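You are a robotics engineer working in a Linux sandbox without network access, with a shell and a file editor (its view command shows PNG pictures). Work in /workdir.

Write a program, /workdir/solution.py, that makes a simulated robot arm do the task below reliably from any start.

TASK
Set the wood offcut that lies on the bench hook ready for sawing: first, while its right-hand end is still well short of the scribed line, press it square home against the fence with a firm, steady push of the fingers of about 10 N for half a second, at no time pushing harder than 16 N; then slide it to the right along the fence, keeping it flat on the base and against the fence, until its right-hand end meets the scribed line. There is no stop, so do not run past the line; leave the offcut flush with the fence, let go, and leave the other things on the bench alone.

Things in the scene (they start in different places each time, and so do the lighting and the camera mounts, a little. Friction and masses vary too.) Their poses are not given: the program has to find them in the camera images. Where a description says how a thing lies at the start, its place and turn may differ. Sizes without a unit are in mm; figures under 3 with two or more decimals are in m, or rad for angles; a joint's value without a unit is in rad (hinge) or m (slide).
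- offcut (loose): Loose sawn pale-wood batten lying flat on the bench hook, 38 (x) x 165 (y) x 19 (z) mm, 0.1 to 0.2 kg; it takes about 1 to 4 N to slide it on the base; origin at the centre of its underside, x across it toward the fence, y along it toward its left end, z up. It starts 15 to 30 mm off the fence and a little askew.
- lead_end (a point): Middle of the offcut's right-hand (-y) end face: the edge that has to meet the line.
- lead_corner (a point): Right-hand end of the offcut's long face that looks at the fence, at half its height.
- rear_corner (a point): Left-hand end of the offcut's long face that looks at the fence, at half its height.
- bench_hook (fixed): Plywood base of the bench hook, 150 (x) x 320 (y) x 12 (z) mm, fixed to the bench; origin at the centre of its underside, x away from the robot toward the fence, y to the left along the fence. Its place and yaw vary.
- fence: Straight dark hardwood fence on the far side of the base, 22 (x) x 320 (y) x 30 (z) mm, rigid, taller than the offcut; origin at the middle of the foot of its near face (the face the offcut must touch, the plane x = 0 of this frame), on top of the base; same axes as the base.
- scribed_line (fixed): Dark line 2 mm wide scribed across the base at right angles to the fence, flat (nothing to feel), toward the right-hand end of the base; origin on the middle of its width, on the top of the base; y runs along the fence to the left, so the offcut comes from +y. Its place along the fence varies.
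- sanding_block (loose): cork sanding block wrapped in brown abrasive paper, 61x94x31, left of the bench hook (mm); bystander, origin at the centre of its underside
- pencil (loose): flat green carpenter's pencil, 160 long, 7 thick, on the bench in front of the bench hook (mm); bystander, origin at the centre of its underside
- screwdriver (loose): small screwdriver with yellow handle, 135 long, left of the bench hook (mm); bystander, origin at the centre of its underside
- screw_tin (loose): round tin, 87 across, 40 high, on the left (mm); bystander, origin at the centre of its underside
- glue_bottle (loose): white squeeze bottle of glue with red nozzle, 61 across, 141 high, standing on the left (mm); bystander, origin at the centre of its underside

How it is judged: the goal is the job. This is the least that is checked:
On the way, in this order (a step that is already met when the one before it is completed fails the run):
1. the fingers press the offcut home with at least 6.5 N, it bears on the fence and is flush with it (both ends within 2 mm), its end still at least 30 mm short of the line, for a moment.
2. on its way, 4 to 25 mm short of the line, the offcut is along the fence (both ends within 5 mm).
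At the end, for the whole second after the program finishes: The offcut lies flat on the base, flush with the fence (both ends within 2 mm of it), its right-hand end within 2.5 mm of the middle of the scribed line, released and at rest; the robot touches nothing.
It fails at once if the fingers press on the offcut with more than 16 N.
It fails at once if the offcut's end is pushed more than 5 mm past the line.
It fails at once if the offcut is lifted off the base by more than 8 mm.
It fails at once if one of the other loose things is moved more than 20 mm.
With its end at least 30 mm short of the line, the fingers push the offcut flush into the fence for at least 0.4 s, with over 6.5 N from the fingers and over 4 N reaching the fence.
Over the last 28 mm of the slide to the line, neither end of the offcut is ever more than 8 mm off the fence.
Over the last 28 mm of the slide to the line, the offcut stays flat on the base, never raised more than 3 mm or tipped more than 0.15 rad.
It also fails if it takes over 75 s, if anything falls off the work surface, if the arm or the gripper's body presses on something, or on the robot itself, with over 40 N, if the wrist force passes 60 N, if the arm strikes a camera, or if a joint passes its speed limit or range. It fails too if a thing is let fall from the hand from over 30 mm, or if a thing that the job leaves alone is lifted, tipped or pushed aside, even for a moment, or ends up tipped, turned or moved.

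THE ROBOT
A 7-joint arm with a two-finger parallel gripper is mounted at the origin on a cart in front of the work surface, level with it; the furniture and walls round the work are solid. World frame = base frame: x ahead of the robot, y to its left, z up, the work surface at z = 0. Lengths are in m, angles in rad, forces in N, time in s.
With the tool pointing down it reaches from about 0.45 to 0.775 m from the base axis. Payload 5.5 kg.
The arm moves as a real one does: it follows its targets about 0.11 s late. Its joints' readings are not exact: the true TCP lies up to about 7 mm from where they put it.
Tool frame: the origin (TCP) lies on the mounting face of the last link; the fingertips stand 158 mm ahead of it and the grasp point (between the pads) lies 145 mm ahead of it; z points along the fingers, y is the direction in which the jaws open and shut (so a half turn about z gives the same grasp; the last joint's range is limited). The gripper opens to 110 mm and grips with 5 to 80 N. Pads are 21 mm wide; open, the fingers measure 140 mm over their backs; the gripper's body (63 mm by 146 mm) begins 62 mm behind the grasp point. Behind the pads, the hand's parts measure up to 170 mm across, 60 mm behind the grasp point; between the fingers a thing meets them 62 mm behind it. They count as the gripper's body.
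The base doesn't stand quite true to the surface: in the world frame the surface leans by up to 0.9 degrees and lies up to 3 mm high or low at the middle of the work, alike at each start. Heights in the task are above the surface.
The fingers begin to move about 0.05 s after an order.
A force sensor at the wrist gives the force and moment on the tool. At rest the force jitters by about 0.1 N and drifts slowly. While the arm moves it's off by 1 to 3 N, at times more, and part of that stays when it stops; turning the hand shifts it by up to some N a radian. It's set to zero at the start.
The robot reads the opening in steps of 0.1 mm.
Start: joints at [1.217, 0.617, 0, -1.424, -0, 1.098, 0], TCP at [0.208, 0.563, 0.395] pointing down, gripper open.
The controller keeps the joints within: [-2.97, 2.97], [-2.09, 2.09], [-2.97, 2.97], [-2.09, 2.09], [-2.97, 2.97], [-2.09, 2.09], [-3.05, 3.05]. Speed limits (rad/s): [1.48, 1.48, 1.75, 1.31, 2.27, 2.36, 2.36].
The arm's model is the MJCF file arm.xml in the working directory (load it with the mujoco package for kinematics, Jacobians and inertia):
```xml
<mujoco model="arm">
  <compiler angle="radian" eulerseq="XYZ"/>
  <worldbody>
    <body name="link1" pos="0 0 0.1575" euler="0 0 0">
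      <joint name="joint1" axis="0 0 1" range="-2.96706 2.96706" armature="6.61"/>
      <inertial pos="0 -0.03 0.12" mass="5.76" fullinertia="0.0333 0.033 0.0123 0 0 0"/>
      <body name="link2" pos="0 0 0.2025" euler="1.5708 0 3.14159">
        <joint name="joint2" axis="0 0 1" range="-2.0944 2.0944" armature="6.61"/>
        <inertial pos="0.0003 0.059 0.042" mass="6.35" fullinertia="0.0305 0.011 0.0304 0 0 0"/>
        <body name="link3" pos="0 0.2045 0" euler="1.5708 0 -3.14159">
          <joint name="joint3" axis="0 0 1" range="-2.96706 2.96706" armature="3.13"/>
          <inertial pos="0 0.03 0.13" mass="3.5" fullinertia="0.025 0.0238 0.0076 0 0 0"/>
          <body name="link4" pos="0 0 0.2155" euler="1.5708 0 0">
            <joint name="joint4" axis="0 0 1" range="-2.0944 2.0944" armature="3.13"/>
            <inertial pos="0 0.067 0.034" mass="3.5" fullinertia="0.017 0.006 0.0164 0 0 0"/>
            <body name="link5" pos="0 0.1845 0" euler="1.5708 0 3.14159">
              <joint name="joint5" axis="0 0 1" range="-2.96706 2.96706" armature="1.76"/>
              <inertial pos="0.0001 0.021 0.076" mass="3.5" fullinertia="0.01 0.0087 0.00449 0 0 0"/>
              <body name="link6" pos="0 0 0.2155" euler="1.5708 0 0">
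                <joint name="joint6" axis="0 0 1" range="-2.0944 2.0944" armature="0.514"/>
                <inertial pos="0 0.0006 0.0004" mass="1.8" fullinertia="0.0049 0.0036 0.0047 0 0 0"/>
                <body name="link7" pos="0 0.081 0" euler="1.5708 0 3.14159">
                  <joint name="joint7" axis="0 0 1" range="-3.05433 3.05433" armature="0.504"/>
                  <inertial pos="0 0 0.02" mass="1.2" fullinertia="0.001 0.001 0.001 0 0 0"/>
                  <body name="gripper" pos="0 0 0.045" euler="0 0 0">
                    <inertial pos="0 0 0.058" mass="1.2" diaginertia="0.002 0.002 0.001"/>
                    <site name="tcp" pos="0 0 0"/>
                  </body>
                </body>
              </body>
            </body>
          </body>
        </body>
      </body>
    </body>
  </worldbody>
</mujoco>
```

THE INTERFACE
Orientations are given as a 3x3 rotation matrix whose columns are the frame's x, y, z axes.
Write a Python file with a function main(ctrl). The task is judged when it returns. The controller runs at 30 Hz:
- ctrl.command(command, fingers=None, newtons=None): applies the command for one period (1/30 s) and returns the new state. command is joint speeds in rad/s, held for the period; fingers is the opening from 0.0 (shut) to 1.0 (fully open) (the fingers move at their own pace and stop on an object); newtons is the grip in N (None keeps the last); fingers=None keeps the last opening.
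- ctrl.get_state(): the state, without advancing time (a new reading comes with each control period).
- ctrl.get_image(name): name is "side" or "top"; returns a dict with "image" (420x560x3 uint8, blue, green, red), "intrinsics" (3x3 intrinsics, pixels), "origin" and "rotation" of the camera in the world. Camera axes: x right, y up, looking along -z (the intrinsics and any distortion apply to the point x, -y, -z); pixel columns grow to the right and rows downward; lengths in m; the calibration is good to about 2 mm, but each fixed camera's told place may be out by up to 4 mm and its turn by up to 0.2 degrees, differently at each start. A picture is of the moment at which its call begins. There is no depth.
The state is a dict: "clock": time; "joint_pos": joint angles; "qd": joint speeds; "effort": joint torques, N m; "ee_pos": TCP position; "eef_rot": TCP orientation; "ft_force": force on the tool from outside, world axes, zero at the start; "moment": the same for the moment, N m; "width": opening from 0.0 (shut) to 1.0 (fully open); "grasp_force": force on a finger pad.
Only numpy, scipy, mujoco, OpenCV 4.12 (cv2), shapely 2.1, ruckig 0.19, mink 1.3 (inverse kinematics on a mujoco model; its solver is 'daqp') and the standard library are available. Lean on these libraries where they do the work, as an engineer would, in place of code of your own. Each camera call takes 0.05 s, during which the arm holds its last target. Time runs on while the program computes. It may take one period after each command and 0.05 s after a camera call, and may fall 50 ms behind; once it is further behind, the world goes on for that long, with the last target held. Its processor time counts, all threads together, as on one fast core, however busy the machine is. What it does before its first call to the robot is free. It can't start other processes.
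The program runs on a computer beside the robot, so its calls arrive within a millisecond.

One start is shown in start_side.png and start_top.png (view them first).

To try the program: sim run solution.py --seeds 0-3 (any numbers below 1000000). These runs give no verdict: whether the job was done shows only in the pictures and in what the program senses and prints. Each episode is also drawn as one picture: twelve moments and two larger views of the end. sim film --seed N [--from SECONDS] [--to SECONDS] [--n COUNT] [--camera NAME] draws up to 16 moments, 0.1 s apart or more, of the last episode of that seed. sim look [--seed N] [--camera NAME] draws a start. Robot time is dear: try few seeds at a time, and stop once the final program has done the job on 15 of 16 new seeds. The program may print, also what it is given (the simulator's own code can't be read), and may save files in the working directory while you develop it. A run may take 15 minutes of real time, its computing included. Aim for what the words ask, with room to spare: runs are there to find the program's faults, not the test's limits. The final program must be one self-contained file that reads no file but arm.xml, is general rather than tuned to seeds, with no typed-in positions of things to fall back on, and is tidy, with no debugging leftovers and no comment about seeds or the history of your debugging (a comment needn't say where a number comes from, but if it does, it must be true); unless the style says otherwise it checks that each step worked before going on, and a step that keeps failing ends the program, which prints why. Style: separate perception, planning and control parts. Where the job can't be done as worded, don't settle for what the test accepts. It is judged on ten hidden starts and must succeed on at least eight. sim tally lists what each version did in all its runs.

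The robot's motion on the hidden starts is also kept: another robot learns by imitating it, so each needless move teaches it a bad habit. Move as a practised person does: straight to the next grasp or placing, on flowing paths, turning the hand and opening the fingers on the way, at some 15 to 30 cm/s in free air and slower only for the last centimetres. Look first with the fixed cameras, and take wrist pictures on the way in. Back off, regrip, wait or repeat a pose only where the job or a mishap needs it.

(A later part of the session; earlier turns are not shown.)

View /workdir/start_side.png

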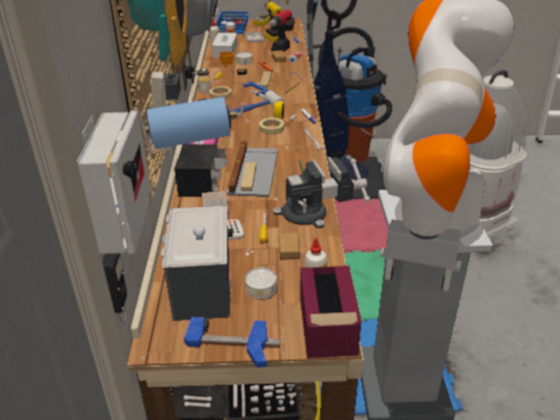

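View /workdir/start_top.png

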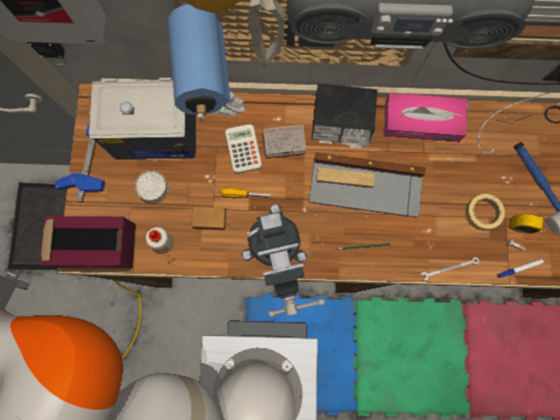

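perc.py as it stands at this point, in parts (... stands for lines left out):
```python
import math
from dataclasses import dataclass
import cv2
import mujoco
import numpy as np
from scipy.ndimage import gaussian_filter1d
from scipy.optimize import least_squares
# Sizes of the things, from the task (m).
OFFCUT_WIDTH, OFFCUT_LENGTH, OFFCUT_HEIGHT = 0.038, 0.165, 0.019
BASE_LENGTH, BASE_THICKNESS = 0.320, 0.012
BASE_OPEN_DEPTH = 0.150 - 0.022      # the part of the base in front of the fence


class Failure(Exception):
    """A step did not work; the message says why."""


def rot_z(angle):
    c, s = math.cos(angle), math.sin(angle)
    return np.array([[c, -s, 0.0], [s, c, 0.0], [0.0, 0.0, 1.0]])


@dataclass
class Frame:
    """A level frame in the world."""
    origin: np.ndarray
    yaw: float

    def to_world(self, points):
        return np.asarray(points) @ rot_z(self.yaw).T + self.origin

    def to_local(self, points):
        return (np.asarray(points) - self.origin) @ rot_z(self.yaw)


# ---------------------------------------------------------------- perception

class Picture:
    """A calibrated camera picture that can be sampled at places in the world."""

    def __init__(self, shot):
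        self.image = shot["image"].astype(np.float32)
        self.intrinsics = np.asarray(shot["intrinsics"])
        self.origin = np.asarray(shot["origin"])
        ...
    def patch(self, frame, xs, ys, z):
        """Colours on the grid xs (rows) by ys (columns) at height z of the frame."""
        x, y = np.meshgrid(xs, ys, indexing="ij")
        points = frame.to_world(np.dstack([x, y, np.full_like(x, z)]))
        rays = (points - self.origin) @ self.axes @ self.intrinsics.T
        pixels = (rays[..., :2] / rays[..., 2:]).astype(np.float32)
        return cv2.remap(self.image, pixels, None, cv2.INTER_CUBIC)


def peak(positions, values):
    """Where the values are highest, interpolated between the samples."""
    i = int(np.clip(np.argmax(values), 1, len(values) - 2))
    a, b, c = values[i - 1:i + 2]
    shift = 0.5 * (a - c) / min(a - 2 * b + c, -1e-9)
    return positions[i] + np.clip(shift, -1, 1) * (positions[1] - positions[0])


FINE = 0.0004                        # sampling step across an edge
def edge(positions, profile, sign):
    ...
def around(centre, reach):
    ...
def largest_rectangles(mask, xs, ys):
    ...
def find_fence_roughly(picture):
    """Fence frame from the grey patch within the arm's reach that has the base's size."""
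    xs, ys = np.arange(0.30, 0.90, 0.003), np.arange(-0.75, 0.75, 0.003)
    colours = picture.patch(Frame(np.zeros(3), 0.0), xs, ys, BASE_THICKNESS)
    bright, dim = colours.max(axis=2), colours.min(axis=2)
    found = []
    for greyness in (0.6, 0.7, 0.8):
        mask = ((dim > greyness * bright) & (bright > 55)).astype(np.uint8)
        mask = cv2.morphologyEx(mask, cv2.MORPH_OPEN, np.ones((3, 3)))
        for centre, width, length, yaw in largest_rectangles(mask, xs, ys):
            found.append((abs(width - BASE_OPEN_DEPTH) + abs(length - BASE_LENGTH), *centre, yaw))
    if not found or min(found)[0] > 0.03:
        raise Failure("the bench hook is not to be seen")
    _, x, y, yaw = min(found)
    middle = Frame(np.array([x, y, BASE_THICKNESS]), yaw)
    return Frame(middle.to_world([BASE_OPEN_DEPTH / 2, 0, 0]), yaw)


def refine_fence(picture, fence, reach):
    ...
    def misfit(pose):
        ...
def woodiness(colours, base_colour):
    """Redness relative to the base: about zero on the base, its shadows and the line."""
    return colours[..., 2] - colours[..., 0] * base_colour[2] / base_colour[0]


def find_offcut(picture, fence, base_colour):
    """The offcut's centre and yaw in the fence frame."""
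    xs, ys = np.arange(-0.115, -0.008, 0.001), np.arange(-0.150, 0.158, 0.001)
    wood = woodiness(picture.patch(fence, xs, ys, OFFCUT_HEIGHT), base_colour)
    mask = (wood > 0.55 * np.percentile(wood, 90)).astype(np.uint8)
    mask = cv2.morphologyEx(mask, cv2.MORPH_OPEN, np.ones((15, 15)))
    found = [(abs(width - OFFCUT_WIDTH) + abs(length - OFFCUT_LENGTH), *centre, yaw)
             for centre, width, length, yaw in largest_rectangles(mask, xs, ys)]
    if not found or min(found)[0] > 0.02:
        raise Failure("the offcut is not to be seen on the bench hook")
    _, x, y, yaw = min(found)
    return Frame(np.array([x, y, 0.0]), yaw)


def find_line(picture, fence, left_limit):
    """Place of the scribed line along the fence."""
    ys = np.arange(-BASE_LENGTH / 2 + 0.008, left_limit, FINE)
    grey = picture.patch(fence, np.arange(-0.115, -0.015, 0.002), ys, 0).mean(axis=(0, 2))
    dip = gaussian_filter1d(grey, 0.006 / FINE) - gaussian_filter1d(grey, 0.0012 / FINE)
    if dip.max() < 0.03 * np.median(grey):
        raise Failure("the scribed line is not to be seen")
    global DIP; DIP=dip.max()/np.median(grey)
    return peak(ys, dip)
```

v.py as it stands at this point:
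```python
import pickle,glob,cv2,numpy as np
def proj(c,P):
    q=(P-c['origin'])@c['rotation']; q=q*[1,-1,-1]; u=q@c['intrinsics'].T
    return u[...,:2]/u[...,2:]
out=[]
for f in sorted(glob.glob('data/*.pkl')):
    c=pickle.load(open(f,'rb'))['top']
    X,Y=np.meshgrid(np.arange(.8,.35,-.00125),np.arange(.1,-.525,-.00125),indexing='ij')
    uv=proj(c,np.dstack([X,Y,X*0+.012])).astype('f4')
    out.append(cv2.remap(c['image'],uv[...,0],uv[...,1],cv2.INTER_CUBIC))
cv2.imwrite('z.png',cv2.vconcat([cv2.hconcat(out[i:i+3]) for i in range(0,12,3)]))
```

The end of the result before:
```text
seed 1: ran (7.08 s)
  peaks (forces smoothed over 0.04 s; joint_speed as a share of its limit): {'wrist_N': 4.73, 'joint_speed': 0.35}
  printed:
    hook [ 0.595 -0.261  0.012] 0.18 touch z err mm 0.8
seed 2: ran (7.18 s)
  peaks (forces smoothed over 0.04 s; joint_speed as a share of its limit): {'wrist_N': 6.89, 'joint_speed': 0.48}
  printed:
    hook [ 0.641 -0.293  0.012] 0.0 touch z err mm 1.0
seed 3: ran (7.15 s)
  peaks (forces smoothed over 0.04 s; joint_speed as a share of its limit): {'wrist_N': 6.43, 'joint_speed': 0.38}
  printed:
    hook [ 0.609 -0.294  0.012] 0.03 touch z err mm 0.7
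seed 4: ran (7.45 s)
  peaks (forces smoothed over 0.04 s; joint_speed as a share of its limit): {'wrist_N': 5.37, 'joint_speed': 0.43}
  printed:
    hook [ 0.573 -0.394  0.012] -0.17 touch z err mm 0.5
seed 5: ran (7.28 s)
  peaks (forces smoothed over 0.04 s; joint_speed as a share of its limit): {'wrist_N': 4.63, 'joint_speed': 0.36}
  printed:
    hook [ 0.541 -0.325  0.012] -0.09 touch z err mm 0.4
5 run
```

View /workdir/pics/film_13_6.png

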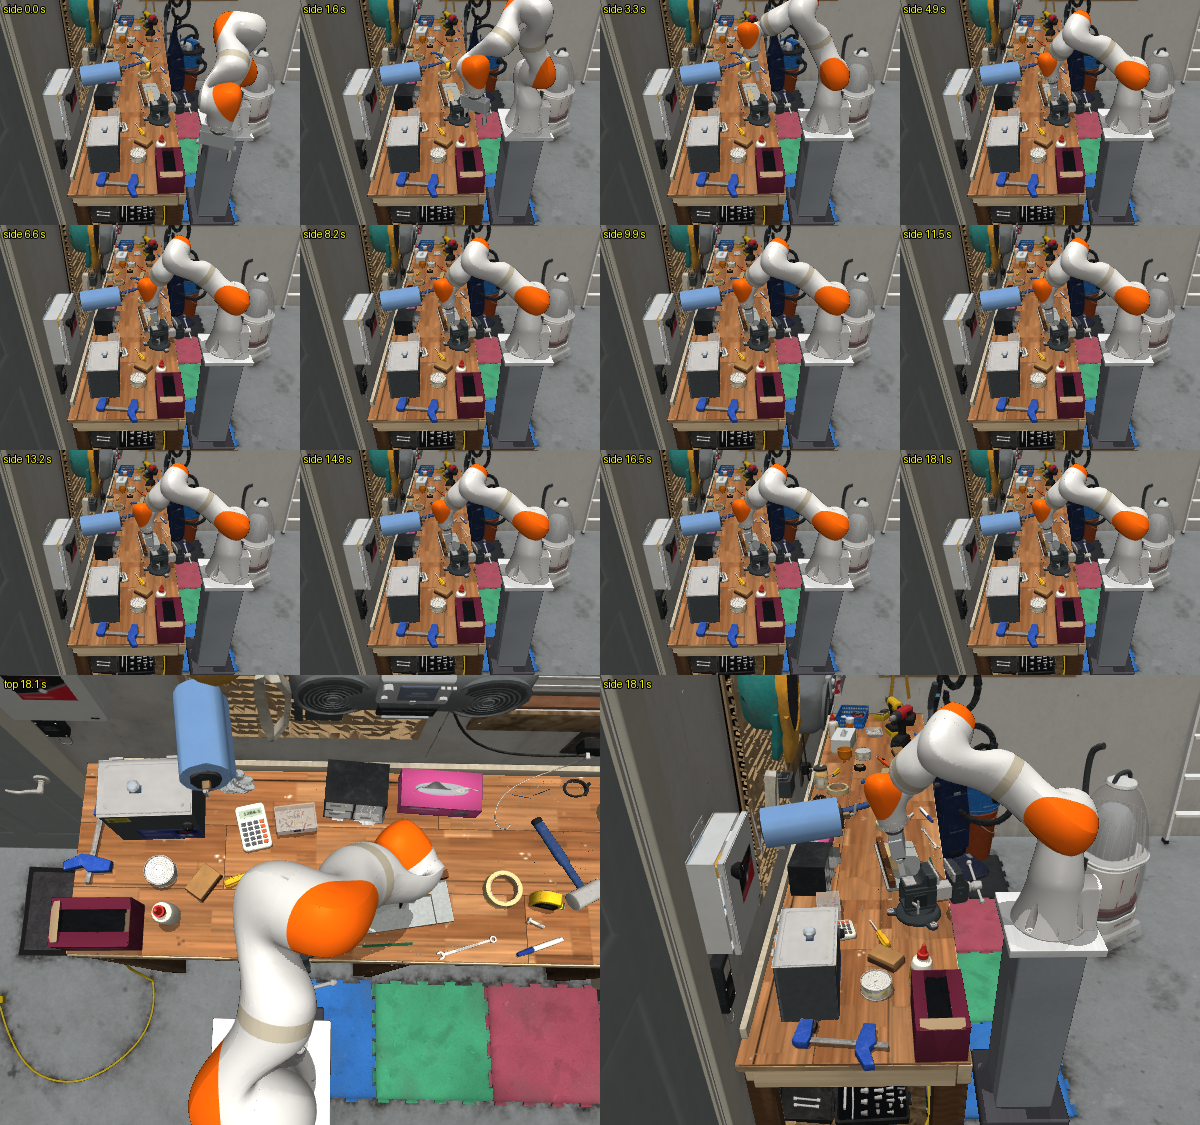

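```bash
cd /workdir; cat > solution.py <<'E'
"""Press the offcut home against the bench hook's fence and slide it to the scribed line.

The open hand comes down round the offcut's near left corner. The right finger bears on
the middle of the long face: it presses the offcut home and then draws it along the fence.
The left finger stands behind the left end and pushes there if the right one slips. The
hand leans over the fence just enough for the top camera to see the end meet the line.

Work is done in the fence frame: origin at the middle of the foot of the fence's near
face, x into the fence, y to the left along it, z up from the top of the base.
"""
import math
from dataclasses import dataclass

import cv2
import mink
import mujoco
import numpy as np
import ruckig
from scipy.interpolate import BSpline
from scipy.ndimage import gaussian_filter1d
from scipy.optimize import least_squares
from scipy.spatial.transform import Rotation, Slerp

# Sizes of the things and of the hand (m).
OFFCUT_WIDTH, OFFCUT_LENGTH, OFFCUT_HEIGHT = 0.038, 0.165, 0.019
BASE_LENGTH, BASE_THICKNESS = 0.320, 0.012
BASE_OPEN_DEPTH = 0.122              # near edge of the base to the fence, measured in pictures
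FINGER_REACH = 0.158                 # TCP to the fingertips
WRIST_REACH = FINGER_REACH + 0.126   # centre of the wrist to the fingertips
PAD_WIDTH, FULL_OPENING = 0.021, 0.110


class Failure(Exception):
    """A step did not work; the message says why."""


def rot_z(angle):
    return Rotation.from_rotvec([0, 0, angle]).as_matrix()


@dataclass
class Frame:
    """A level frame, given by its origin and yaw in its parent."""
    origin: np.ndarray
    yaw: float

    def to_parent(self, points):
        return np.asarray(points) @ rot_z(self.yaw).T + self.origin

    def to_local(self, points):
        return (np.asarray(points) - self.origin) @ rot_z(self.yaw)


# ------------------------------------------------------------------------ perception

FINE = 0.0004                        # sampling step across an edge (m)
BLUR = 0.0012 / FINE                 # smoothing across an edge (samples)


@dataclass
class Scene:
    fence: Frame                     # in the world
    offcut: Frame                    # in the fence frame, as it lies at the start
    line: float                      # y of the scribed line in the fence frame
    camera: np.ndarray               # place of the top camera in the fence frame
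    base_colour: np.ndarray
    wood_colour: np.ndarray


class Picture:
    """A calibrated camera picture that can be sampled at places in the world."""

    def __init__(self, shot):
        self.image = shot["image"].astype(np.float32)
        self.intrinsics = np.asarray(shot["intrinsics"])
        self.origin = np.asarray(shot["origin"])
        self.axes = np.asarray(shot["rotation"]) * [1, -1, -1]

    def patch(self, frame, xs, ys, z):
        """Colours on the grid xs (rows) by ys (columns) at height z of the frame."""
        x, y = np.meshgrid(xs, ys, indexing="ij")
        points = frame.to_parent(np.dstack([x, y, np.full_like(x, z)]))
        rays = (points - self.origin) @ self.axes @ self.intrinsics.T
        pixels = (rays[..., :2] / rays[..., 2:]).astype(np.float32)
        return cv2.remap(self.image, pixels, None, cv2.INTER_CUBIC)

    def colour(self, frame, xs, ys, z):
        return np.median(self.patch(frame, xs, ys, z), axis=(0, 1))


def around(centre, reach, step=FINE):
    return centre + np.arange(-reach, reach + step / 2, step)


def peak(positions, values):
    """Where the values are highest, interpolated between the samples."""
    i = int(np.clip(np.argmax(values), 1, len(values) - 2))
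    before, top, after = values[i - 1:i + 2]
    shift = 0.5 * (before - after) / min(before - 2 * top + after, -1e-9)
    return positions[i] + np.clip(shift, -1, 1) * (positions[1] - positions[0])


def edge(positions, profile, sign):
    """Place of the steepest rise (sign +1) or fall (sign -1) of a profile."""
    return peak(positions, sign * gaussian_filter1d(profile, BLUR, order=1, mode="nearest"))


def woodiness(colours, base_colour):
    """Redness relative to the base: about zero on the base, its shadows and the line."""
    return colours[..., 2] - colours[..., 0] * base_colour[2] / base_colour[0]


def same_hue(colour, reference):
    """Whether two colours match but for their brightness."""
    return np.abs(colour / max(colour.sum(), 1.0) - reference / reference.sum()).max() < 0.05


def find_rectangle(masks, xs, ys, width, length):
    """Centre and yaw of the blob that best matches a size, or None if none is close."""
    step = xs[1] - xs[0]
    found = []
    for mask in masks:
        for contour in cv2.findContours(mask, cv2.RETR_EXTERNAL, cv2.CHAIN_APPROX_SIMPLE)[0]:
            corners = cv2.boxPoints(cv2.minAreaRect(contour))[:, ::-1] * step + [xs[0], ys[0]]
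            short, long = sorted(np.diff(corners[:3], axis=0), key=np.linalg.norm)
            misfit = abs(np.linalg.norm(short) - width) + abs(np.linalg.norm(long) - length)
            yaw = (math.atan2(short[1], short[0]) + math.pi / 2) % math.pi - math.pi / 2
            if misfit < 0.12 * length:
                found.append((misfit, *corners.mean(axis=0), yaw))
    return min(found)[1:] if found else None


def opened(mask, size):
    return cv2.morphologyEx(mask.astype(np.uint8), cv2.MORPH_OPEN, np.ones((size, size)))


def fit_edges(frame, samples):
    """Correct a frame from samples (point seen on an edge, axis across it, its true coordinate)."""
    points, axes, wanted = map(np.array, zip(*samples))

    def misfit(pose):
        local = Frame(np.array([pose[0], pose[1], 0]), pose[2]).to_local(points)
        return local[np.arange(len(axes)), axes] - wanted

    fit = least_squares(misfit, np.zeros(3), loss="soft_l1", f_scale=0.001)
    if np.median(np.abs(fit.fun)) > 0.002:
        raise Failure("the edges in the picture do not fit the known sizes")
    return Frame(frame.to_parent([fit.x[0], fit.x[1], 0]), frame.yaw + fit.x[2])


def find_fence(picture):
    """The fence frame, from the grey patch within the arm's reach that has the base's size."""
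    xs, ys = np.arange(0.30, 0.90, 0.003), np.arange(-0.75, 0.75, 0.003)
    colours = picture.patch(Frame(np.zeros(3), 0.0), xs, ys, BASE_THICKNESS)
    most, least = colours.max(axis=2), colours.min(axis=2)
    masks = [opened((least > greyness * most) & (most > 55), 3) for greyness in (0.6, 0.7, 0.8)]
    found = find_rectangle(masks, xs, ys, BASE_OPEN_DEPTH, BASE_LENGTH)
    if found is None:
        raise Failure("the bench hook is not to be seen")
    middle = Frame(np.array([*found[:2], BASE_THICKNESS]), found[2])
    fence = Frame(middle.to_parent([BASE_OPEN_DEPTH / 2, 0, 0]), middle.yaw)

    # The base's three free edges stand out best from the bench in blue.
    for reach in (0.012, 0.006):
        samples = []
        xs = around(-BASE_OPEN_DEPTH, reach)
        for y in np.linspace(-0.14, 0.14, 15):
            blue = picture.patch(fence, xs, around(y, 0.01, 0.002), 0)[..., 0].mean(axis=1)
            samples.append(([edge(xs, blue, +1), y, 0], 0, -BASE_OPEN_DEPTH))
        for side in (-1, 1):
            ys = around(side * BASE_LENGTH / 2, reach)
            for x in np.linspace(-0.105, -0.025, 5):
                blue = picture.patch(fence, around(x, 0.01, 0.002), ys, 0)[..., 0].mean(axis=0)
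                samples.append(([x, edge(ys, blue, -side), 0], 1, side * BASE_LENGTH / 2))
        fence = fit_edges(fence, samples)
    return fence


def find_offcut(picture, fence, base_colour):
    """The offcut's frame in the world, from the wood-coloured patch on the base."""
    def wood(frame, xs, ys):
        return woodiness(picture.patch(frame, xs, ys, OFFCUT_HEIGHT), base_colour)

    xs, ys = np.arange(-0.110, -0.004, 0.001), np.arange(-0.150, 0.158, 0.001)
    values = wood(fence, xs, ys)
    masks = [opened(values > share * np.percentile(values, 90), 15) for share in (0.45, 0.6)]
    found = find_rectangle(masks, xs, ys, OFFCUT_WIDTH, OFFCUT_LENGTH)
    if found is None:
        raise Failure("the offcut is not to be seen on the bench hook")
    offcut = Frame(fence.to_parent([*found[:2], 0]), fence.yaw + found[2])

    # Fit the top face's far edge and ends; its near edge merges with the side face.
    samples = []
    xs = around(OFFCUT_WIDTH / 2, 0.005)
    for y in np.linspace(-0.065, 0.065, 9):
        profile = wood(offcut, xs, around(y, 0.008, 0.002)).mean(axis=1)
        samples.append(([edge(xs, profile, -1), y, 0], 0, OFFCUT_WIDTH / 2))
    for side in (-1, 1):
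        ys = around(side * OFFCUT_LENGTH / 2, 0.006)
        profile = wood(offcut, around(0, 0.012, 0.002), ys).mean(axis=0)
        samples.append(([0, edge(ys, profile, -side), 0], 1, side * OFFCUT_LENGTH / 2))
    return fit_edges(offcut, samples)


def find_line(picture, fence, left_limit):
    """The scribed line's y: the thin dark streak on the base to the right of the offcut."""
    ys = np.arange(-BASE_LENGTH / 2 + 0.008, left_limit, FINE)
    grey = picture.patch(fence, np.arange(-0.112, -0.008, 0.002), ys, 0).mean(axis=(0, 2))
    dip = gaussian_filter1d(grey, 5 * BLUR) - gaussian_filter1d(grey, BLUR)
    if dip.max() < 0.04 * np.median(grey):
        raise Failure("the scribed line is not to be seen")
    return peak(ys, dip)


def read_scene(picture):
    fence = find_fence(picture)
    base_colour = picture.colour(fence, around(-0.1, 0.015, 0.003), around(0, 0.15, 0.003), 0)
    offcut = find_offcut(picture, fence, base_colour)
    wood_colour = picture.colour(offcut, around(0, 0.012, 0.003), around(0, 0.06, 0.003), OFFCUT_HEIGHT)
    offcut = Frame(fence.to_local(offcut.origin), offcut.yaw - fence.yaw)
    line = find_line(picture, fence, offcut.origin[1] - OFFCUT_LENGTH / 2 - 0.02)
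    return Scene(fence, offcut, line, fence.to_local(picture.origin), base_colour, wood_colour)


def find_lead_end(picture, scene, expected):
    """The y of the right-hand end of the offcut at the fence, or None if the arm hides it."""
    ys = around(expected, 0.024)
    margin = round(0.005 / FINE)
    ends = []
    for row in picture.patch(scene.fence, np.arange(-0.033, -0.006, 0.002), ys, OFFCUT_HEIGHT):
        end = edge(ys, woodiness(row, scene.base_colour), +1)
        i = int(np.searchsorted(ys, end))
        if (margin <= i < len(ys) - margin and same_hue(row[i + margin], scene.wood_colour)
                and same_hue(row[i - margin], scene.base_colour)):
            ends.append(end)
    if len(ends) < 3:
        return None
    agreeing = [end for end in ends if abs(end - np.median(ends)) < 0.0015]
    return float(np.mean(agreeing)) if len(agreeing) >= 3 else None


# -------------------------------------------------------------------------- planning

PERIOD = 1 / 30
OPENING = 0.104                      # leaves the left finger clear behind the offcut's end
JAW_TURN = 0.17                      # brings the left finger in line with the middle of that end
TIP_CLEARANCE = 0.007                # lowest corner of the fingers above the base
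STAND_OFF = 0.017                    # right finger to the offcut on the way down
ELBOW_SWING = -0.5                   # joint 3: takes the elbow out of the top camera's view
WRIST_SHADE = 0.115                  # the line of sight must pass the wrist's centre by this much
LEAN_RANGE = (0.12, 0.32)
SWEEP_RADIUS = 0.47                  # the hand keeps about this far from the base axis
TRAVEL_SPEED, PUSH_SPEED = 0.30, 0.03


@dataclass
class Grip:
    """How the hand is held to the offcut, in the fence frame."""
    lean: float

    def rotation(self, share_of_lean=1.0):
        turn_and_lean = Rotation.from_euler("ZY", [-JAW_TURN, self.lean * share_of_lean])
        return turn_and_lean.as_matrix() @ np.diag([-1.0, 1.0, -1.0])

    def tip_for(self, contact):
        """Where the point between the fingertips is when the right finger is at contact (x, y)."""
        height = TIP_CLEARANCE + PAD_WIDTH / 2 * math.sin(self.lean)
        ahead = PAD_WIDTH / 2 / math.cos(self.lean) + (OFFCUT_HEIGHT - height) * math.tan(self.lean)
        finger = rot_z(-JAW_TURN) @ [ahead, -OPENING / 2, 0]
        return np.array([contact[0], contact[1], height]) - finger


def plan_grip(scene):
    """The least lean with which the wrist lets the camera see the offcut's end at the line."""
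    end = np.array([-OFFCUT_WIDTH / 2, scene.line, OFFCUT_HEIGHT])
    sight = (scene.camera - end) / np.linalg.norm(scene.camera - end)
    for lean in np.linspace(*LEAN_RANGE, 21):
        grip = Grip(lean)
        tip = grip.tip_for([-OFFCUT_WIDTH, scene.line + OFFCUT_LENGTH / 2])
        wrist = tip - WRIST_REACH * grip.rotation()[:, 2]
        if np.linalg.norm(np.cross(wrist - end, sight)) > WRIST_SHADE:
            break
    return grip


def push_point(scene):
    """The middle of the offcut's near face as it lies at the start."""
    return scene.offcut.to_parent([-OFFCUT_WIDTH / 2, 0, 0])


def ease(value, start, stop):
    share = np.clip((value - start) / (stop - start), 0, 1)
    return share * share * (3 - 2 * share)


def timed_path(corners, end_speed=0.0):
    """Round off a polygon; yield (point, share of the way) for each control period."""
    degree = 3
    knots = np.r_[np.zeros(degree), np.linspace(0, 1, len(corners) - degree + 1), np.ones(degree)]
    curve = BSpline(knots, np.array(corners), degree)
    params = np.linspace(0, 1, 1000)
    lengths = np.r_[0, np.cumsum(np.linalg.norm(np.diff(curve(params), axis=0), axis=1))]
    move, timing = ruckig.InputParameter(1), ruckig.Trajectory(1)
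    move.current_position, move.target_position = [0.0], [lengths[-1]]
    move.target_velocity = [end_speed]
    move.max_velocity, move.max_acceleration, move.max_jerk = [TRAVEL_SPEED], [0.5], [2.0]
    ruckig.Ruckig(1).calculate(move, timing)
    for time in np.arange(PERIOD, timing.duration + PERIOD, PERIOD):
        length = timing.at_time(time)[0][0]
        yield curve(np.interp(length, lengths, params)), length / lengths[-1]


def plan_approach(scene, grip, start_tip, start_rotation):
    """Sweep over the clutter at the starting height, come down and curl in toward the offcut.

    Yields the tip, the hand's rotation (both in the fence frame) and the elbow's swing.
    """
    low = grip.tip_for(push_point(scene) - [STAND_OFF, 0, 0])
    high = np.array([low[0], low[1], start_tip[2]])
    bow = scene.fence.to_parent((start_tip + high) / 2)
    bow[:2] *= max(1.0, SWEEP_RADIUS / np.linalg.norm(bow[:2]))
    bow = scene.fence.to_local(bow)
    corners = [start_tip, bow, high + 0.15 * (bow - high), high, (high + low) / 2,
               low + [0, 0, 0.02], low, low + [0.006, 0, 0]]
    turn = Slerp([0, 1], Rotation.from_matrix([start_rotation, grip.rotation(0.0)]))
    for tip, share in timed_path(corners, PUSH_SPEED):
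        # The lean comes late, so that the wrist keeps away from things on the wall.
        lean = grip.rotation(0.0).T @ grip.rotation(ease(share, 0.55, 0.95))
        yield tip, turn(ease(share, 0, 0.8)).as_matrix() @ lean, ELBOW_SWING * ease(share, 0, 0.9)


def plan_release(tip):
    """Draw both fingers straight off the offcut, then rise."""
    clear = tip + [-0.008, 0.005, 0.004]
    return timed_path([tip, clear, clear + [0, 0, 0.02], clear + [0, 0, 0.07]])


# --------------------------------------------------------------------------- control

PRESS_FORCE, PRESS_TIME = 10.0, 0.6
SLIDE_FORCE = 3.0                    # keeps the offcut on the fence while it slides
FORCE_GAIN = 0.00045                 # m/s toward the fence for each newton that is missing
FORCE_LIMIT = 14.0
TOUCH = 0.08                         # pad reading that tells of a contact (N)
SLIDE_SPEED = 0.06
LINE_TOLERANCE = 0.0008


class Arm:
    """Drives the point between the fingertips, and senses, in a given frame."""

    def __init__(self, ctrl, model, frame):
        self.ctrl, self.frame, self.axes = ctrl, frame, rot_z(frame.yaw)
        self.state = ctrl.get_state()
        self.joints = mink.Configuration(model, np.array(self.state["joint_pos"]))
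        self.hand_task = mink.FrameTask("tcp", "site", position_cost=1.0, orientation_cost=1.0)
        self.elbow_task = mink.PostureTask(model, cost=[0, 0, 0.1, 0, 0, 0, 0])
        self.limits = [mink.ConfigurationLimit(model, min_distance_from_limits=0.02)]
        self.target = self.tip()
        self.rotation = self.axes.T @ self.state["eef_rot"]
        self.swing = self.state["joint_pos"][2]
        self.force_zero = np.zeros(3)

    def tip(self):
        return self.frame.to_local(self.state["ee_pos"] + FINGER_REACH * self.state["eef_rot"][:, 2])

    def force(self):
        """The force that the hand exerts."""
        return -self.state["ft_force"] @ self.axes - self.force_zero

    def touching(self):
        return self.state["grasp_force"] > TOUCH

    def move_to(self, tip):
        """Send the tip toward a point for one period."""
        self.target = np.array(tip)
        rotation = self.axes @ self.rotation
        tcp = self.frame.to_parent(tip) - FINGER_REACH * rotation[:, 2]
        self.hand_task.set_target(mink.SE3.from_rotation_and_translation(mink.SO3.from_matrix(rotation), tcp))
        self.elbow_task.set_target(np.array([0, 0, self.swing, 0, 0, 0, 0]))
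        before = self.joints.q
        for _ in range(3):
            speeds = mink.solve_ik(self.joints, [self.hand_task, self.elbow_task], PERIOD, "daqp",
                                   damping=1e-6, limits=self.limits)
            self.joints.integrate_inplace(speeds, PERIOD)
        speeds = (self.joints.q - before) / PERIOD
        if np.abs(speeds).max() > 1.25:
            self.joints.update(before)
            raise Failure("the arm cannot follow the planned path")
        self.state = self.ctrl.command(speeds, fingers=OPENING / FULL_OPENING)

    def bear_on_fence(self, force, sideways=0.0):
        """One period of force control toward the fence while moving along it at a given speed."""
        if np.linalg.norm(self.force()) > FORCE_LIMIT:
            raise Failure("the offcut resists too much")
        self.move_to(self.target + PERIOD * np.array([FORCE_GAIN * (force - self.force()[0]), sideways, 0]))


def look(ctrl):
    return Picture(ctrl.get_image("top"))


def survey(ctrl, attempts=3):
    for attempt in range(attempts):
        try:
            return read_scene(look(ctrl))
        except Failure:
            if attempt == attempts - 1:
                raise


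def approach(arm, scene, grip):
    for tip, arm.rotation, arm.swing in plan_approach(scene, grip, arm.target, arm.rotation):
        arm.move_to(tip)
        if arm.state["grasp_force"] > 1.5 or np.linalg.norm(arm.force()) > 15:
            raise Failure("the hand met something on its way to the offcut")


def push_to_fence(arm, scene, grip):
    """Push the offcut briskly to just short of the fence; return the tip's x for home.

    The first touch shows where the offcut really is relative to the hand, and the picture
    shows how far it has to go from there.
    """
    gap = -OFFCUT_WIDTH - push_point(scene)[0]
    home = grip.tip_for([-OFFCUT_WIDTH, 0])[0]
    margin, touched, free_readings = 0.011, False, [arm.force()]
    while arm.target[0] < home - margin and arm.force()[0] - free_readings[0][0] < 5.0:
        last_x = arm.tip()[0]
        speed = min(PUSH_SPEED, FORCE_GAIN * PRESS_FORCE + 8.0 * (home - margin - arm.target[0]))
        arm.move_to(arm.target + [speed * PERIOD, 0, 0])
        if not touched and arm.touching():
            home, margin, touched = min(last_x + gap, home + 0.008), 0.004, True
        if not touched:
            free_readings.append(arm.force())
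    arm.force_zero = np.median(free_readings, axis=0)
    return home


def press_home(arm, home):
    """Build up the push and hold it steady."""
    held = 0.0
    for _ in range(round(8.0 / PERIOD)):
        arm.bear_on_fence(PRESS_FORCE)
        held = held + PERIOD if abs(arm.force()[0] - PRESS_FORCE) < 1.5 else 0.0
        if arm.tip()[0] > home + 0.014:
            raise Failure("the finger missed the offcut")
        if held >= PRESS_TIME:
            if arm.tip()[0] < home - 0.010:
                raise Failure("the offcut stopped short of the fence")
            return
    raise Failure("the push did not become steady")


class EndTracker:
    """Follows the offcut's right-hand end: by sight now and then, with the hand in between."""

    def __init__(self, arm, scene):
        self.arm, self.scene = arm, scene
        self.offset = scene.offcut.origin[1] - OFFCUT_LENGTH / 2 - arm.tip()[1]
        self.looked_at = arm.tip()[1]

    def look(self):
        """Take a picture; return whether the end was seen."""
        self.looked_at = self.arm.tip()[1]
        expected = self.looked_at + self.offset
        end = find_lead_end(look(self.arm.ctrl), self.scene, expected + 0.006)
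        if end is not None:
            # A small difference is as likely to be noise as slip, so it is averaged in.
            self.offset += (end - expected) * (0.6 if abs(end - expected) < 0.001 else 1.0)
        return end is not None

    def to_go(self, tip):
        """How far short of the line the end is with the fingertips at tip."""
        return tip[1] + self.offset - self.scene.line


def slide_to_line(arm, scene, attempts=4):
    """Slide along the fence, slowing toward the line; go on if the end is seen to be short."""
    end = EndTracker(arm, scene)
    end.look()
    while arm.force()[0] > 2 * SLIDE_FORCE:
        arm.bear_on_fence(0.0)
    flush = arm.target[0]
    for _ in range(attempts):
        speed = 0.0
        while (to_go := end.to_go(arm.target)) > 1e-5:
            speed = min(SLIDE_SPEED, speed + 0.15 * PERIOD, 0.003 + 3.0 * to_go, to_go / PERIOD)
            arm.bear_on_fence(SLIDE_FORCE, -speed)
            if abs(arm.target[0] - flush) > 0.005:
                raise Failure("the offcut did not stay against the fence")
            if arm.target[1] < scene.line + OFFCUT_LENGTH / 2:
                raise Failure("the offcut does not follow the hand")
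            if to_go < 0.007 and end.looked_at - arm.tip()[1] > 0.008:
                end.look()
        for _ in range(4):           # the arm lags behind its target
            arm.bear_on_fence(SLIDE_FORCE)
        seen = end.look()
        if seen and end.to_go(arm.target) < LINE_TOLERANCE:
            return
    raise Failure("the offcut's end stays short of the line" if seen else "the offcut's end is hidden")


def release(arm):
    for tip, _ in plan_release(arm.target):
        arm.move_to(tip)
    for _ in range(4):
        arm.move_to(arm.target)


def confirm(arm, scene):
    if arm.touching():
        raise Failure("the fingers still touch something")
    end = find_lead_end(look(arm.ctrl), scene, scene.line)
    if end is None:
        print("Done: the end was at the line on letting go; the arm hides it now.")
    elif abs(end - scene.line) > 0.0025:
        raise Failure(f"the offcut's end lies {1000 * (end - scene.line):+.1f} mm from the line")
    else:
        print(f"Done: the offcut's end lies {1000 * (end - scene.line):+.1f} mm from the line (+ is short).")


def main(ctrl):
    model = mujoco.MjModel.from_xml_path("arm.xml")
    try:
        scene = survey(ctrl)
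        grip = plan_grip(scene)
        arm = Arm(ctrl, model, scene.fence)
        try:
            approach(arm, scene, grip)
            press_home(arm, push_to_fence(arm, scene, grip))
            slide_to_line(arm, scene)
        finally:
            release(arm)
        confirm(arm, scene)
    except Failure as failure:
        print(f"Stopped: {failure}.")
E
cat > off.py <<'E'
import pickle,glob,time
from solution import *
import solution as S
np.set_printoptions(precision=3,suppress=True,linewidth=200)
model=mujoco.MjModel.from_xml_path('arm.xml');D=mujoco.MjData(model)
class C:
    def __init__(s): s.q=np.array([1.217,.617,0,-1.424,0,1.098,0]);s.L=[]
    def get_state(s):
        D.qpos[:]=s.q;mujoco.mj_kinematics(model,D)
        return dict(joint_pos=s.q.copy(),ee_pos=D.site_xpos[0].copy(),eef_rot=D.site_xmat[0].reshape(3,3).copy(),ft_force=np.zeros(3),grasp_force=0)
    def command(s,v,fingers=None):
        s.q=s.q+v/30;st=s.get_state();s.L.append((v,s.q.copy(),st['ee_pos'],st['eef_rot'],D.xpos[4].copy(),D.xpos[6].copy()));return st
def box(P,lo,hi): return np.linalg.norm(np.maximum(0,np.maximum(np.array(lo)-P,P-np.array(hi))),axis=-1).min()
hand=np.array([[x,y,z] for x in(-.032,0,.032) for y in np.linspace(-.085,.085,7) for z in(0,.04,.085)]+[[x,y,z] for x in(-.011,.011) for y in(-.07,-.05,.05,.07) for z in(.12,.158)])
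def test(sc):
    g=plan_grip(sc);c=C();a=Arm(c,model,sc.fence);t=time.time();approach(a,sc,g);n=len(c.L);t=(time.time()-t)/n
    p=a.target.copy();e=g.tip_for([-.038,sc.line+.0825-.016])
    for u in np.linspace(0,1,90):a.move_to(p+u*(e-p))
    release(a)
    H=np.array([l[2]+hand@l[3].T for l in c.L]);A=np.array([l[4]+u*(l[5]-l[4]) for l in c.L for u in(0,.5,.75,1)])
    V=np.array([l[0] for l in c.L]);Q=np.array([l[1] for l in c.L])
    print(sc.fence.origin[:2],round(sc.fence.yaw,2),'lean',round(g.lean,2),'n',n,round(t*1e3,1),'ms vmax',abs(V).max().round(2),'acc',(abs(np.diff(V[:n],axis=0)).max()*30).round(1),'q4',Q[:,3].min().round(2),Q[:,3].max().round(2),'vice',np.array([box(H,[.25,-.1,0],[.42,.03,.16]),box(H,[.4,-.065,0],[.5,.02,.13])]),'roll',round(box(A,[.617,.05,.36],[.95,.19,.5])-.09,3),'black',round(box(H,[.70,-.3,0],[.9,-.12,.12]),3))
for f in sorted(glob.glob('data/*.pkl')):
    sc=read_scene(Picture(pickle.load(open(f,'rb'))['top']));test(sc)
print('extremes')
for x in(.51,.65):
  for y in(-.26,-.41):
    for w in(-.21,.21):
        sc.fence=Frame(np.array([x,y,.012]),w);sc.camera=sc.fence.to_local([.22,-.055,1.33]);sc.line=-.125;sc.offcut.origin[:2]=[-.057,.063];test(sc)
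E
python off.py
```

```text
[ 0.587 -0.287] -0.16 lean 0.12 n 124 0.4 ms vmax 0.62 acc 6.4 q4 -1.9 -1.34 vice [0.08 0.04] roll 0.055 black 0.079
[ 0.595 -0.261] 0.18 lean 0.24 n 123 0.4 ms vmax 0.68 acc 5.8 q4 -1.93 -1.21 vice [0.058 0.02 ] roll 0.073 black 0.089
[ 0.609 -0.294] 0.03 lean 0.19 n 125 0.4 ms vmax 0.65 acc 6.0 q4 -1.91 -1.15 vice [0.081 0.034] roll 0.063 black 0.069
[ 0.641 -0.293] 0.0 lean 0.13 n 127 0.4 ms vmax 0.7 acc 6.4 q4 -1.88 -1.12 vice [0.087 0.064] roll 0.04 black 0.042
[ 0.541 -0.325] -0.09 lean 0.2 n 127 0.4 ms vmax 0.66 acc 6.2 q4 -1.96 -1.32 vice [0.058 0.072] roll 0.096 black 0.125
[ 0.573 -0.394] -0.17 lean 0.18 n 132 0.4 ms vmax 0.7 acc 6.3 q4 -1.93 -1.06 vice [0.078 0.107] roll 0.077 black 0.091
[ 0.523 -0.325] 0.16 lean 0.3 n 128 0.4 ms vmax 0.71 acc 6.1 q4 -1.99 -1.31 vice [0.048 0.083] roll 0.114 black 0.15
[ 0.555 -0.319] -0.11 lean 0.19 n 125 0.4 ms vmax 0.66 acc 6.5 q4 -1.93 -1.32 vice [0.076 0.045] roll 0.079 black 0.109
[ 0.566 -0.302] 0.11 lean 0.24 n 127 0.4 ms vmax 0.67 acc 6.2 q4 -1.95 -1.24 vice [0.05  0.064] roll 0.09 black 0.113
[ 0.548 -0.353] 0.11 lean 0.26 n 132 0.4 ms vmax 0.67 acc 6.0 q4 -1.96 -1.23 vice [0.077 0.107] roll 0.096 black 0.128
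[ 0.587 -0.364] -0.19 lean 0.12 n 130 0.4 ms vmax 0.63 acc 6.1 q4 -1.92 -1.19 vice [0.079 0.086] roll 0.067 black 0.077
[ 0.585 -0.308] -0.14 lean 0.14 n 126 0.4 ms vmax 0.63 acc 6.4 q4 -1.91 -1.25 vice [0.08  0.051] roll 0.062 black 0.085
extremes
[ 0.51 -0.26] -0.21 lean 0.18 n 117 0.4 ms vmax 0.69 acc 6.5 q4 -1.98 -1.42 vice [0.013 0.   ] roll 0.104 black 0.152
[ 0.51 -0.26] 0.21 lean 0.32 n 120 0.4 ms vmax 0.79 acc 6.4 q4 -2.05 -1.41 vice [0.    0.014] roll 0.135 black 0.156
[ 0.51 -0.41] -0.21 lean 0.23 n 132 0.4 ms vmax 0.68 acc 6.0 q4 -1.98 -1.17 vice [0.077 0.107] roll 0.105 black 0.153
[ 0.51 -0.41] 0.21 lean 0.32 n 135 0.4 ms vmax 0.69 acc 5.6 q4 -2.01 -1.09 vice [0.076 0.107] roll 0.122 black 0.164
[ 0.65 -0.26] -0.21 lean 0.12 n 122 0.4 ms vmax 0.69 acc 7.1 q4 -1.86 -1.11 vice [0.086 0.075] roll 0.017 black 0.022
[ 0.65 -0.26] 0.21 lean 0.21 n 124 0.4 ms vmax 0.67 acc 6.0 q4 -1.9 -0.97 vice [0.086 0.022] roll 0.051 black 0.034
[ 0.65 -0.41] -0.21 lean 0.12 n 136 0.4 ms vmax 0.84 acc 7.6 q4 -1.9 -0.72 vice [0.084 0.107] roll 0.049 black 0.028
[ 0.65 -0.41] 0.21 lean 0.27 n 138 0.4 ms vmax 0.88 acc 7.1 q4 -1.93 -0.36 vice [0.081 0.107] roll 0.071 black 0.047
```

```bash
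cd /workdir; sed -i 's/ease(share, 0.55, 0.95)/ease(share, 0.6, 0.97)/' solution.py; mkdir -p logs
cat > mk.sh <<'E'
cp solution.py dev.py; cat >> dev.py <<'P'

import pickle,time as _t
_main=main;_L=[];_P=[];_G={};_tag=['']
def _wrap(n):
    f=globals()[n]
    def g(*a,**k):
        _tag[0]=n;r=f(*a,**k);_G[n]=r
        if n=='find_lead_end': _P[-1]['end']=r;_tag[0]='slide_to_line'
        return r
    globals()[n]=g
for n in 'survey plan_grip approach push_to_fence press_home slide_to_line release find_lead_end'.split(): _wrap(n)
class _C:
    def __init__(s,c): s.c=c
    def get_state(s): return s.c.get_state()
    def command(s,*a,**k):
        r=s.c.command(*a,**k);_L.append(dict(r,tag=_tag[0]));return r
    def get_image(s,n):
        r=s.c.get_image(n);_P.append(dict(r,i=len(_L)));return r
def main(ctrl):
    _main(_C(ctrl));sc=_G['survey']
    pickle.dump((_L,_P,dict(o=sc.fence.origin,yaw=sc.fence.yaw,line=sc.line,lean=_G['plan_grip'].lean,home=_G.get('push_to_fence'))),open(f'logs/{_t.time_ns()}.pkl','wb'))
P
E
cat > an.py <<'E'
import pickle,glob,sys
from solution import *
np.set_printoptions(precision=1,suppress=True,linewidth=200)
rows=[]
for f in sorted(glob.glob('logs/*.pkl'))[-int(sys.argv[1]):]:
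    L,P,G=pickle.load(open(f,'rb'));fe=Frame(G['o'],G['yaw'])
    T=np.array([fe.to_local(r['ee_pos']+.158*r['eef_rot'][:,2]) for r in L])*1e3;F=np.array([-r['ft_force']@rot_z(fe.yaw) for r in L]);g=np.array([r['grasp_force'] for r in L]);tag=np.array([r['tag'] for r in L]);t=np.array([r['clock'] for r in L])
    p=tag=='press_home';s=tag=='slide_to_line'
    print(np.round(G['o'][:2]*1e3),'yaw %.2f lean %.2f'%(G['yaw'],G['lean']),'| home err %.1f'%(T[p][-1,0]-G['home']*1e3),'press F',F[p][-1],'max2g %.1f'%(2*g.max()),'t(2g>8) %.2f'%((2*g>8).sum()/30),'| slide F',np.median(F[s],0),'2g min %.1f'%(2*g[s].min()),'dx %.1f'%(T[s][-1,0]-T[s][10,0]),'| ends',[None if q.get('end') is None else round((q['end']-G['line'])*1e3,1) for q in P[1:]],'offs',[None if q.get('end') is None else float(round(q['end']*1e3-T[q['i']-1,1],1)) for q in P[1:-1]],'T',np.array([t[tag==k][-1] for k in dict.fromkeys(tag)]))
    if len(sys.argv)>2:
        for i in range(115,len(L),2):print(tag[i],round(t[i],2),T[i],F[i],round(g[i],2))
    r=[]
    for q in (P[0],P[1],P[-2],P[-1]):
        im=Picture(q).patch(fe,np.arange(.03,-.09,-.0005),G['line']+np.arange(.17,-.04,-.0005),.019 if q is not P[0] else 0).clip(0,255).astype('u1')
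        cv2.line(im,(340,0),(340,50),(0,255,0));cv2.line(im,(340,145),(340,165),(0,255,0));cv2.line(im,(370,60),(420,60),(0,255,0));cv2.line(im,(350,136),(420,136),(0,255,0));r.append(im)
    rows.append(cv2.hconcat(r))
cv2.imwrite('z.png',cv2.vconcat(rows))
E
sh mk.sh; sim run dev.py --seeds 6; python an.py 1 v
```

View /workdir/z.png

```text
seed 6: ran (12.3 s)
  peaks (forces smoothed over 0.04 s; joint_speed as a share of its limit): {'wrist_N': 10.41, 'joint_speed': 0.49}
  printed:
    Done: the offcut's end lies +0.4 mm from the line (+ is short).
seed 6 drawn, picture: /workdir/pics/film_19_6.png
1 run
[ 523. -325.] yaw 0.16 lean 0.30 | home err -1.1 press F [10.1  1.6 -2. ] max2g 10.3 t(2g>8) 0.80 | slide F [ 3.8 -0.9 -1.6] 2g min 3.8 dx -0.6 | ends [np.float64(77.8), np.float64(8.9), np.float64(1.1), np.float64(0.4), np.float64(0.4)] offs [-136.1, -135.9, -135.6, -135.5] T [ 4.3  5.3  7.   9.7 10.9]
approach 3.92 [-82.4 105.1  52.4] [-0.6  0.2  2.3] 0.0
approach 3.98 [-82.4 105.1  40.2] [0.  0.4 1.8] 0.0
approach 4.05 [-82.4 105.1  30.2] [0.4 1.1 1.1] 0.0
approach 4.12 [-82.1 105.1  22.4] [0.6 1.1 1.8] 0.0
approach 4.18 [-81.4 105.1  16.8] [-0.4  0.7  0.9] 0.0
approach 4.25 [-80.2 105.1  13.1] [-0.4  0.8  1.1] 0.0
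push_to_fence 4.32 [-78.5 105.1  11.1] [0.1 0.9 0.6] 0.0
push_to_fence 4.38 [-76.5 105.   10.4] [-0.2  0.6  0.3] 0.0
push_to_fence 4.45 [-74.5 105.   10.2] [-0.3  0.5  0.4] 0.0
push_to_fence 4.52 [-72.5 105.   10.1] [0.3 1.6 0.3] 0.0
push_to_fence 4.58 [-70.5 105.   10.1] [ 0.2  1.4 -0.2] 0.0
push_to_fence 4.65 [-68.5 105.   10.1] [ 0.3  1.1 -0. ] 0.0
push_to_fence 4.72 [-66.5 105.   10.1] [0.2 0.9 0.1] 0.0
push_to_fence 4.78 [-64.5 105.   10.1] [0.5 1.2 0. ] 0.19
push_to_fence 4.85 [-62.5 105.   10.1] [0.3 0.8 0.4] 0.2
push_to_fence 4.92 [-60.5 105.   10.1] [0.1 0.8 0.5] 0.21
push_to_fence 4.98 [-58.5 105.   10.1] [0.5 1.3 0.6] 0.22
push_to_fence 5.05 [-56.5 105.   10.1] [ 0.7  1.  -0.1] 0.24
push_to_fence 5.12 [-54.5 105.   10.1] [-0.   1.3  0.4] 0.25
push_to_fence 5.18 [-52.5 105.   10.1] [0.8 1.4 0.5] 0.26
push_to_fence 5.25 [-50.6 105.   10.1] [0.9 1.3 0.3] 0.41
push_to_fence 5.32 [-49.2 105.   10.1] [0.2 1.2 0. ] 0.32
press_home 5.38 [-48.3 105.   10.1] [ 0.4  1.1 -0.2] 0.34
press_home 5.45 [-47.8 105.   10.1] [ 0.5  1.1 -0.4] 0.36
press_home 5.52 [-47.4 105.   10.1] [ 0.6  1.  -0.8] 0.36
press_home 5.58 [-47.1 105.   10.1] [ 0.6  1.3 -0.6] 0.37
press_home 5.65 [-46.9 105.   10.1] [ 0.6  1.1 -0.5] 0.37
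press_home 5.72 [-46.6 105.   10.1] [ 0.6  1.1 -0.6] 0.37
press_home 5.78 [-46.3 105.   10.1] [ 1.   1.1 -0.5] 0.37
press_home 5.85 [-46.  105.   10.1] [ 0.8  1.3 -0.5] 0.37
press_home 5.92 [-45.7 105.   10.1] [ 0.6  1.2 -0.4] 0.38
press_home 5.98 [-45.5 105.   10.1] [ 1.5  1.1 -0.5] 0.88
press_home 6.05 [-45.3 105.   10.1] [ 3.4  1.3 -0.8] 1.73
press_home 6.12 [-45.2 105.   10.1] [ 5.1  1.5 -1. ] 2.52
press_home 6.18 [-45.1 105.   10.1] [ 6.3  1.5 -1.3] 3.18
press_home 6.25 [-45.  105.   10.1] [ 7.1  1.5 -1.5] 3.71
press_home 6.32 [-45.  105.   10.1] [ 7.8  1.5 -1.5] 4.11
press_home 6.38 [-44.9 105.   10.1] [ 8.6  1.4 -1.8] 4.43
press_home 6.45 [-44.9 105.   10.1] [ 9.1  1.6 -1.8] 4.67
press_home 6.52 [-44.9 105.   10.1] [ 9.3  1.6 -1.8] 4.83
press_home 6.58 [-44.9 105.   10.1] [ 9.7  1.6 -1.9] 4.94
press_home 6.65 [-44.9 105.   10.1] [ 9.8  1.7 -1.8] 5.02
press_home 6.72 [-44.9 105.   10.1] [10.   1.6 -1.9] 5.07
press_home 6.78 [-44.8 105.   10.1] [10.   1.5 -2. ] 5.11
press_home 6.85 [-44.8 105.   10.1] [10.   1.5 -2. ] 5.14
press_home 6.92 [-44.8 105.   10.1] [10.1  1.7 -2.1] 5.16
slide_to_line 7.03 [-44.8 105.   10.1] [10.   1.6 -1.8] 5.17
slide_to_line 7.1 [-44.9 105.   10.1] [ 8.9  1.6 -1.8] 4.54
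slide_to_line 7.17 [-45.  104.9  10.1] [ 7.   2.  -1.3] 3.61
slide_to_line 7.23 [-45.1 104.9  10.1] [ 5.6  2.  -1. ] 2.86
slide_to_line 7.3 [-45.2 104.9  10.1] [ 4.5  1.4 -1.2] 2.3
slide_to_line 7.37 [-45.3 104.7  10.1] [ 4.  -1.5 -1.6] 2.16
slide_to_line 7.43 [-45.3 103.9  10.1] [ 3.5 -1.8 -1.8] 2.16
slide_to_line 7.5 [-45.3 102.4  10.1] [ 3.9 -1.1 -1.2] 2.14
slide_to_line 7.57 [-45.3 100.3  10.1] [ 4.2 -0.8 -1.4] 2.14
slide_to_line 7.63 [-45.3  97.4  10.1] [ 3.5 -1.3 -1.2] 2.15
slide_to_line 7.7 [-45.4  93.9  10.1] [ 3.4 -1.8 -2.1] 2.14
slide_to_line 7.77 [-45.4  90.1  10.1] [ 3.7 -1.  -1.9] 2.15
slide_to_line 7.83 [-45.4  86.1  10.1] [ 3.7 -1.2 -1.4] 2.18
slide_to_line 7.9 [-45.4  82.1  10.1] [ 4.1 -1.1 -2. ] 2.21
slide_to_line 7.97 [-45.4  78.1  10.1] [ 4.2 -0.6 -1.8] 2.22
slide_to_line 8.03 [-45.5  74.1  10.1] [ 4.1 -0.7 -1.1] 2.23
slide_to_line 8.1 [-45.5  70.1  10.1] [ 4.7 -0.5 -1.5] 2.23
slide_to_line 8.17 [-45.5  66.1  10.1] [ 3.8 -1.2 -1.9] 2.22
slide_to_line 8.23 [-45.6  62.1  10.1] [ 3.3 -0.9 -1.1] 2.19
slide_to_line 8.3 [-45.6  58.1  10.1] [ 4.3 -0.9 -0.8] 2.2
slide_to_line 8.37 [-45.6  54.1  10.1] [ 4.6 -0.8 -1.9] 2.24
slide_to_line 8.43 [-45.6  50.1  10.1] [ 3.5 -1.8 -1.7] 2.23
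slide_to_line 8.5 [-45.7  46.1  10.1] [ 4.  -1.3 -1.6] 2.18
slide_to_line 8.57 [-45.7  42.5  10.1] [ 3.6 -1.5 -1.8] 2.11
slide_to_line 8.63 [-45.7  39.5  10.1] [ 3.9 -0.6 -1.5] 2.06
slide_to_line 8.7 [-45.8  37.   10.1] [ 3.5 -0.8 -2.3] 2.04
slide_to_line 8.82 [-45.8  33.9  10.1] [ 3.8 -0.3 -1.6] 1.92
slide_to_line 8.88 [-45.8  33.   10.1] [ 4.  -1.3 -1.8] 2.09
slide_to_line 8.95 [-45.8  31.9  10.1] [ 3.9 -1.4 -1.7] 2.06
slide_to_line 9.02 [-45.8  30.9  10.1] [ 3.  -1.5 -2. ] 1.99
slide_to_line 9.08 [-45.8  30.   10.1] [ 3.1 -1.1 -1.6] 1.95
slide_to_line 9.15 [-45.8  29.3  10.1] [ 3.5 -1.1 -1.6] 1.96
slide_to_line 9.22 [-45.8  28.7  10.1] [ 3.4 -0.5 -1.3] 1.96
slide_to_line 9.28 [-45.8  28.2  10.1] [ 3.5 -0.7 -1.2] 1.95
slide_to_line 9.35 [-45.8  27.9  10.1] [ 3.  -0.6 -1.1] 1.93
slide_to_line 9.47 [-45.8  27.4  10.1] [ 3.3 -0.5 -1.3] 1.92
slide_to_line 9.53 [-45.8  27.2  10.1] [ 3.4 -0.5 -1.7] 1.93
slide_to_line 9.6 [-45.8  27.1  10.1] [ 3.1 -0.4 -1.4] 1.9
slide_to_line 9.67 [-45.8  27.   10.1] [ 3.  -0.4 -1.5] 1.9
release 9.78 [-45.8  27.   10.1] [ 3.1 -0.5 -1.4] 1.9
release 9.85 [-45.9  27.1  10.1] [ 2.3 -0.1 -0.7] 1.44
release 9.92 [-46.1  27.2  10.3] [-0.2  1.3  0.6] 0.09
release 9.98 [-47.   27.8  11.1] [-0.5  1.2  1.5] 0.0
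release 10.05 [-48.6  28.8  13.3] [-0.4  0.8  1. ] 0.0
release 10.12 [-50.4  29.9  17.6] [0.1 0.9 0.9] 0.0
release 10.18 [-51.7  30.8  24. ] [-0.   1.3  1. ] 0.0
release 10.25 [-52.6  31.3  32. ] [-0.3  0.9  0.3] 0.0
release 10.32 [-53.1  31.6  41. ] [0.6 1.3 0.5] 0.0
release 10.38 [-53.3  31.7  50.3] [1.  1.2 1.1] 0.0
release 10.45 [-53.4  31.8  59.4] [-0.3  0.3  0.3] 0.0
release 10.52 [-53.4  31.8  67.5] [-0.6  0.5 -0.1] 0.0
release 10.58 [-53.5  31.8  74.2] [-0.2  1.6 -1.2] 0.0
release 10.65 [-53.5  31.8  79. ] [ 0.3  2.  -0.9] 0.0
release 10.72 [-53.5  31.8  81.9] [-0.2  1.6 -0.2] 0.0
release 10.78 [-53.5  31.8  83.4] [ 0.1  1.2 -0.2] 0.0
release 10.85 [-53.5  31.8  83.9] [-0.   1.  -0.1] 0.0
release 10.92 [-53.5  31.9  84.1] [0.1 0.9 0.1] 0.0
```

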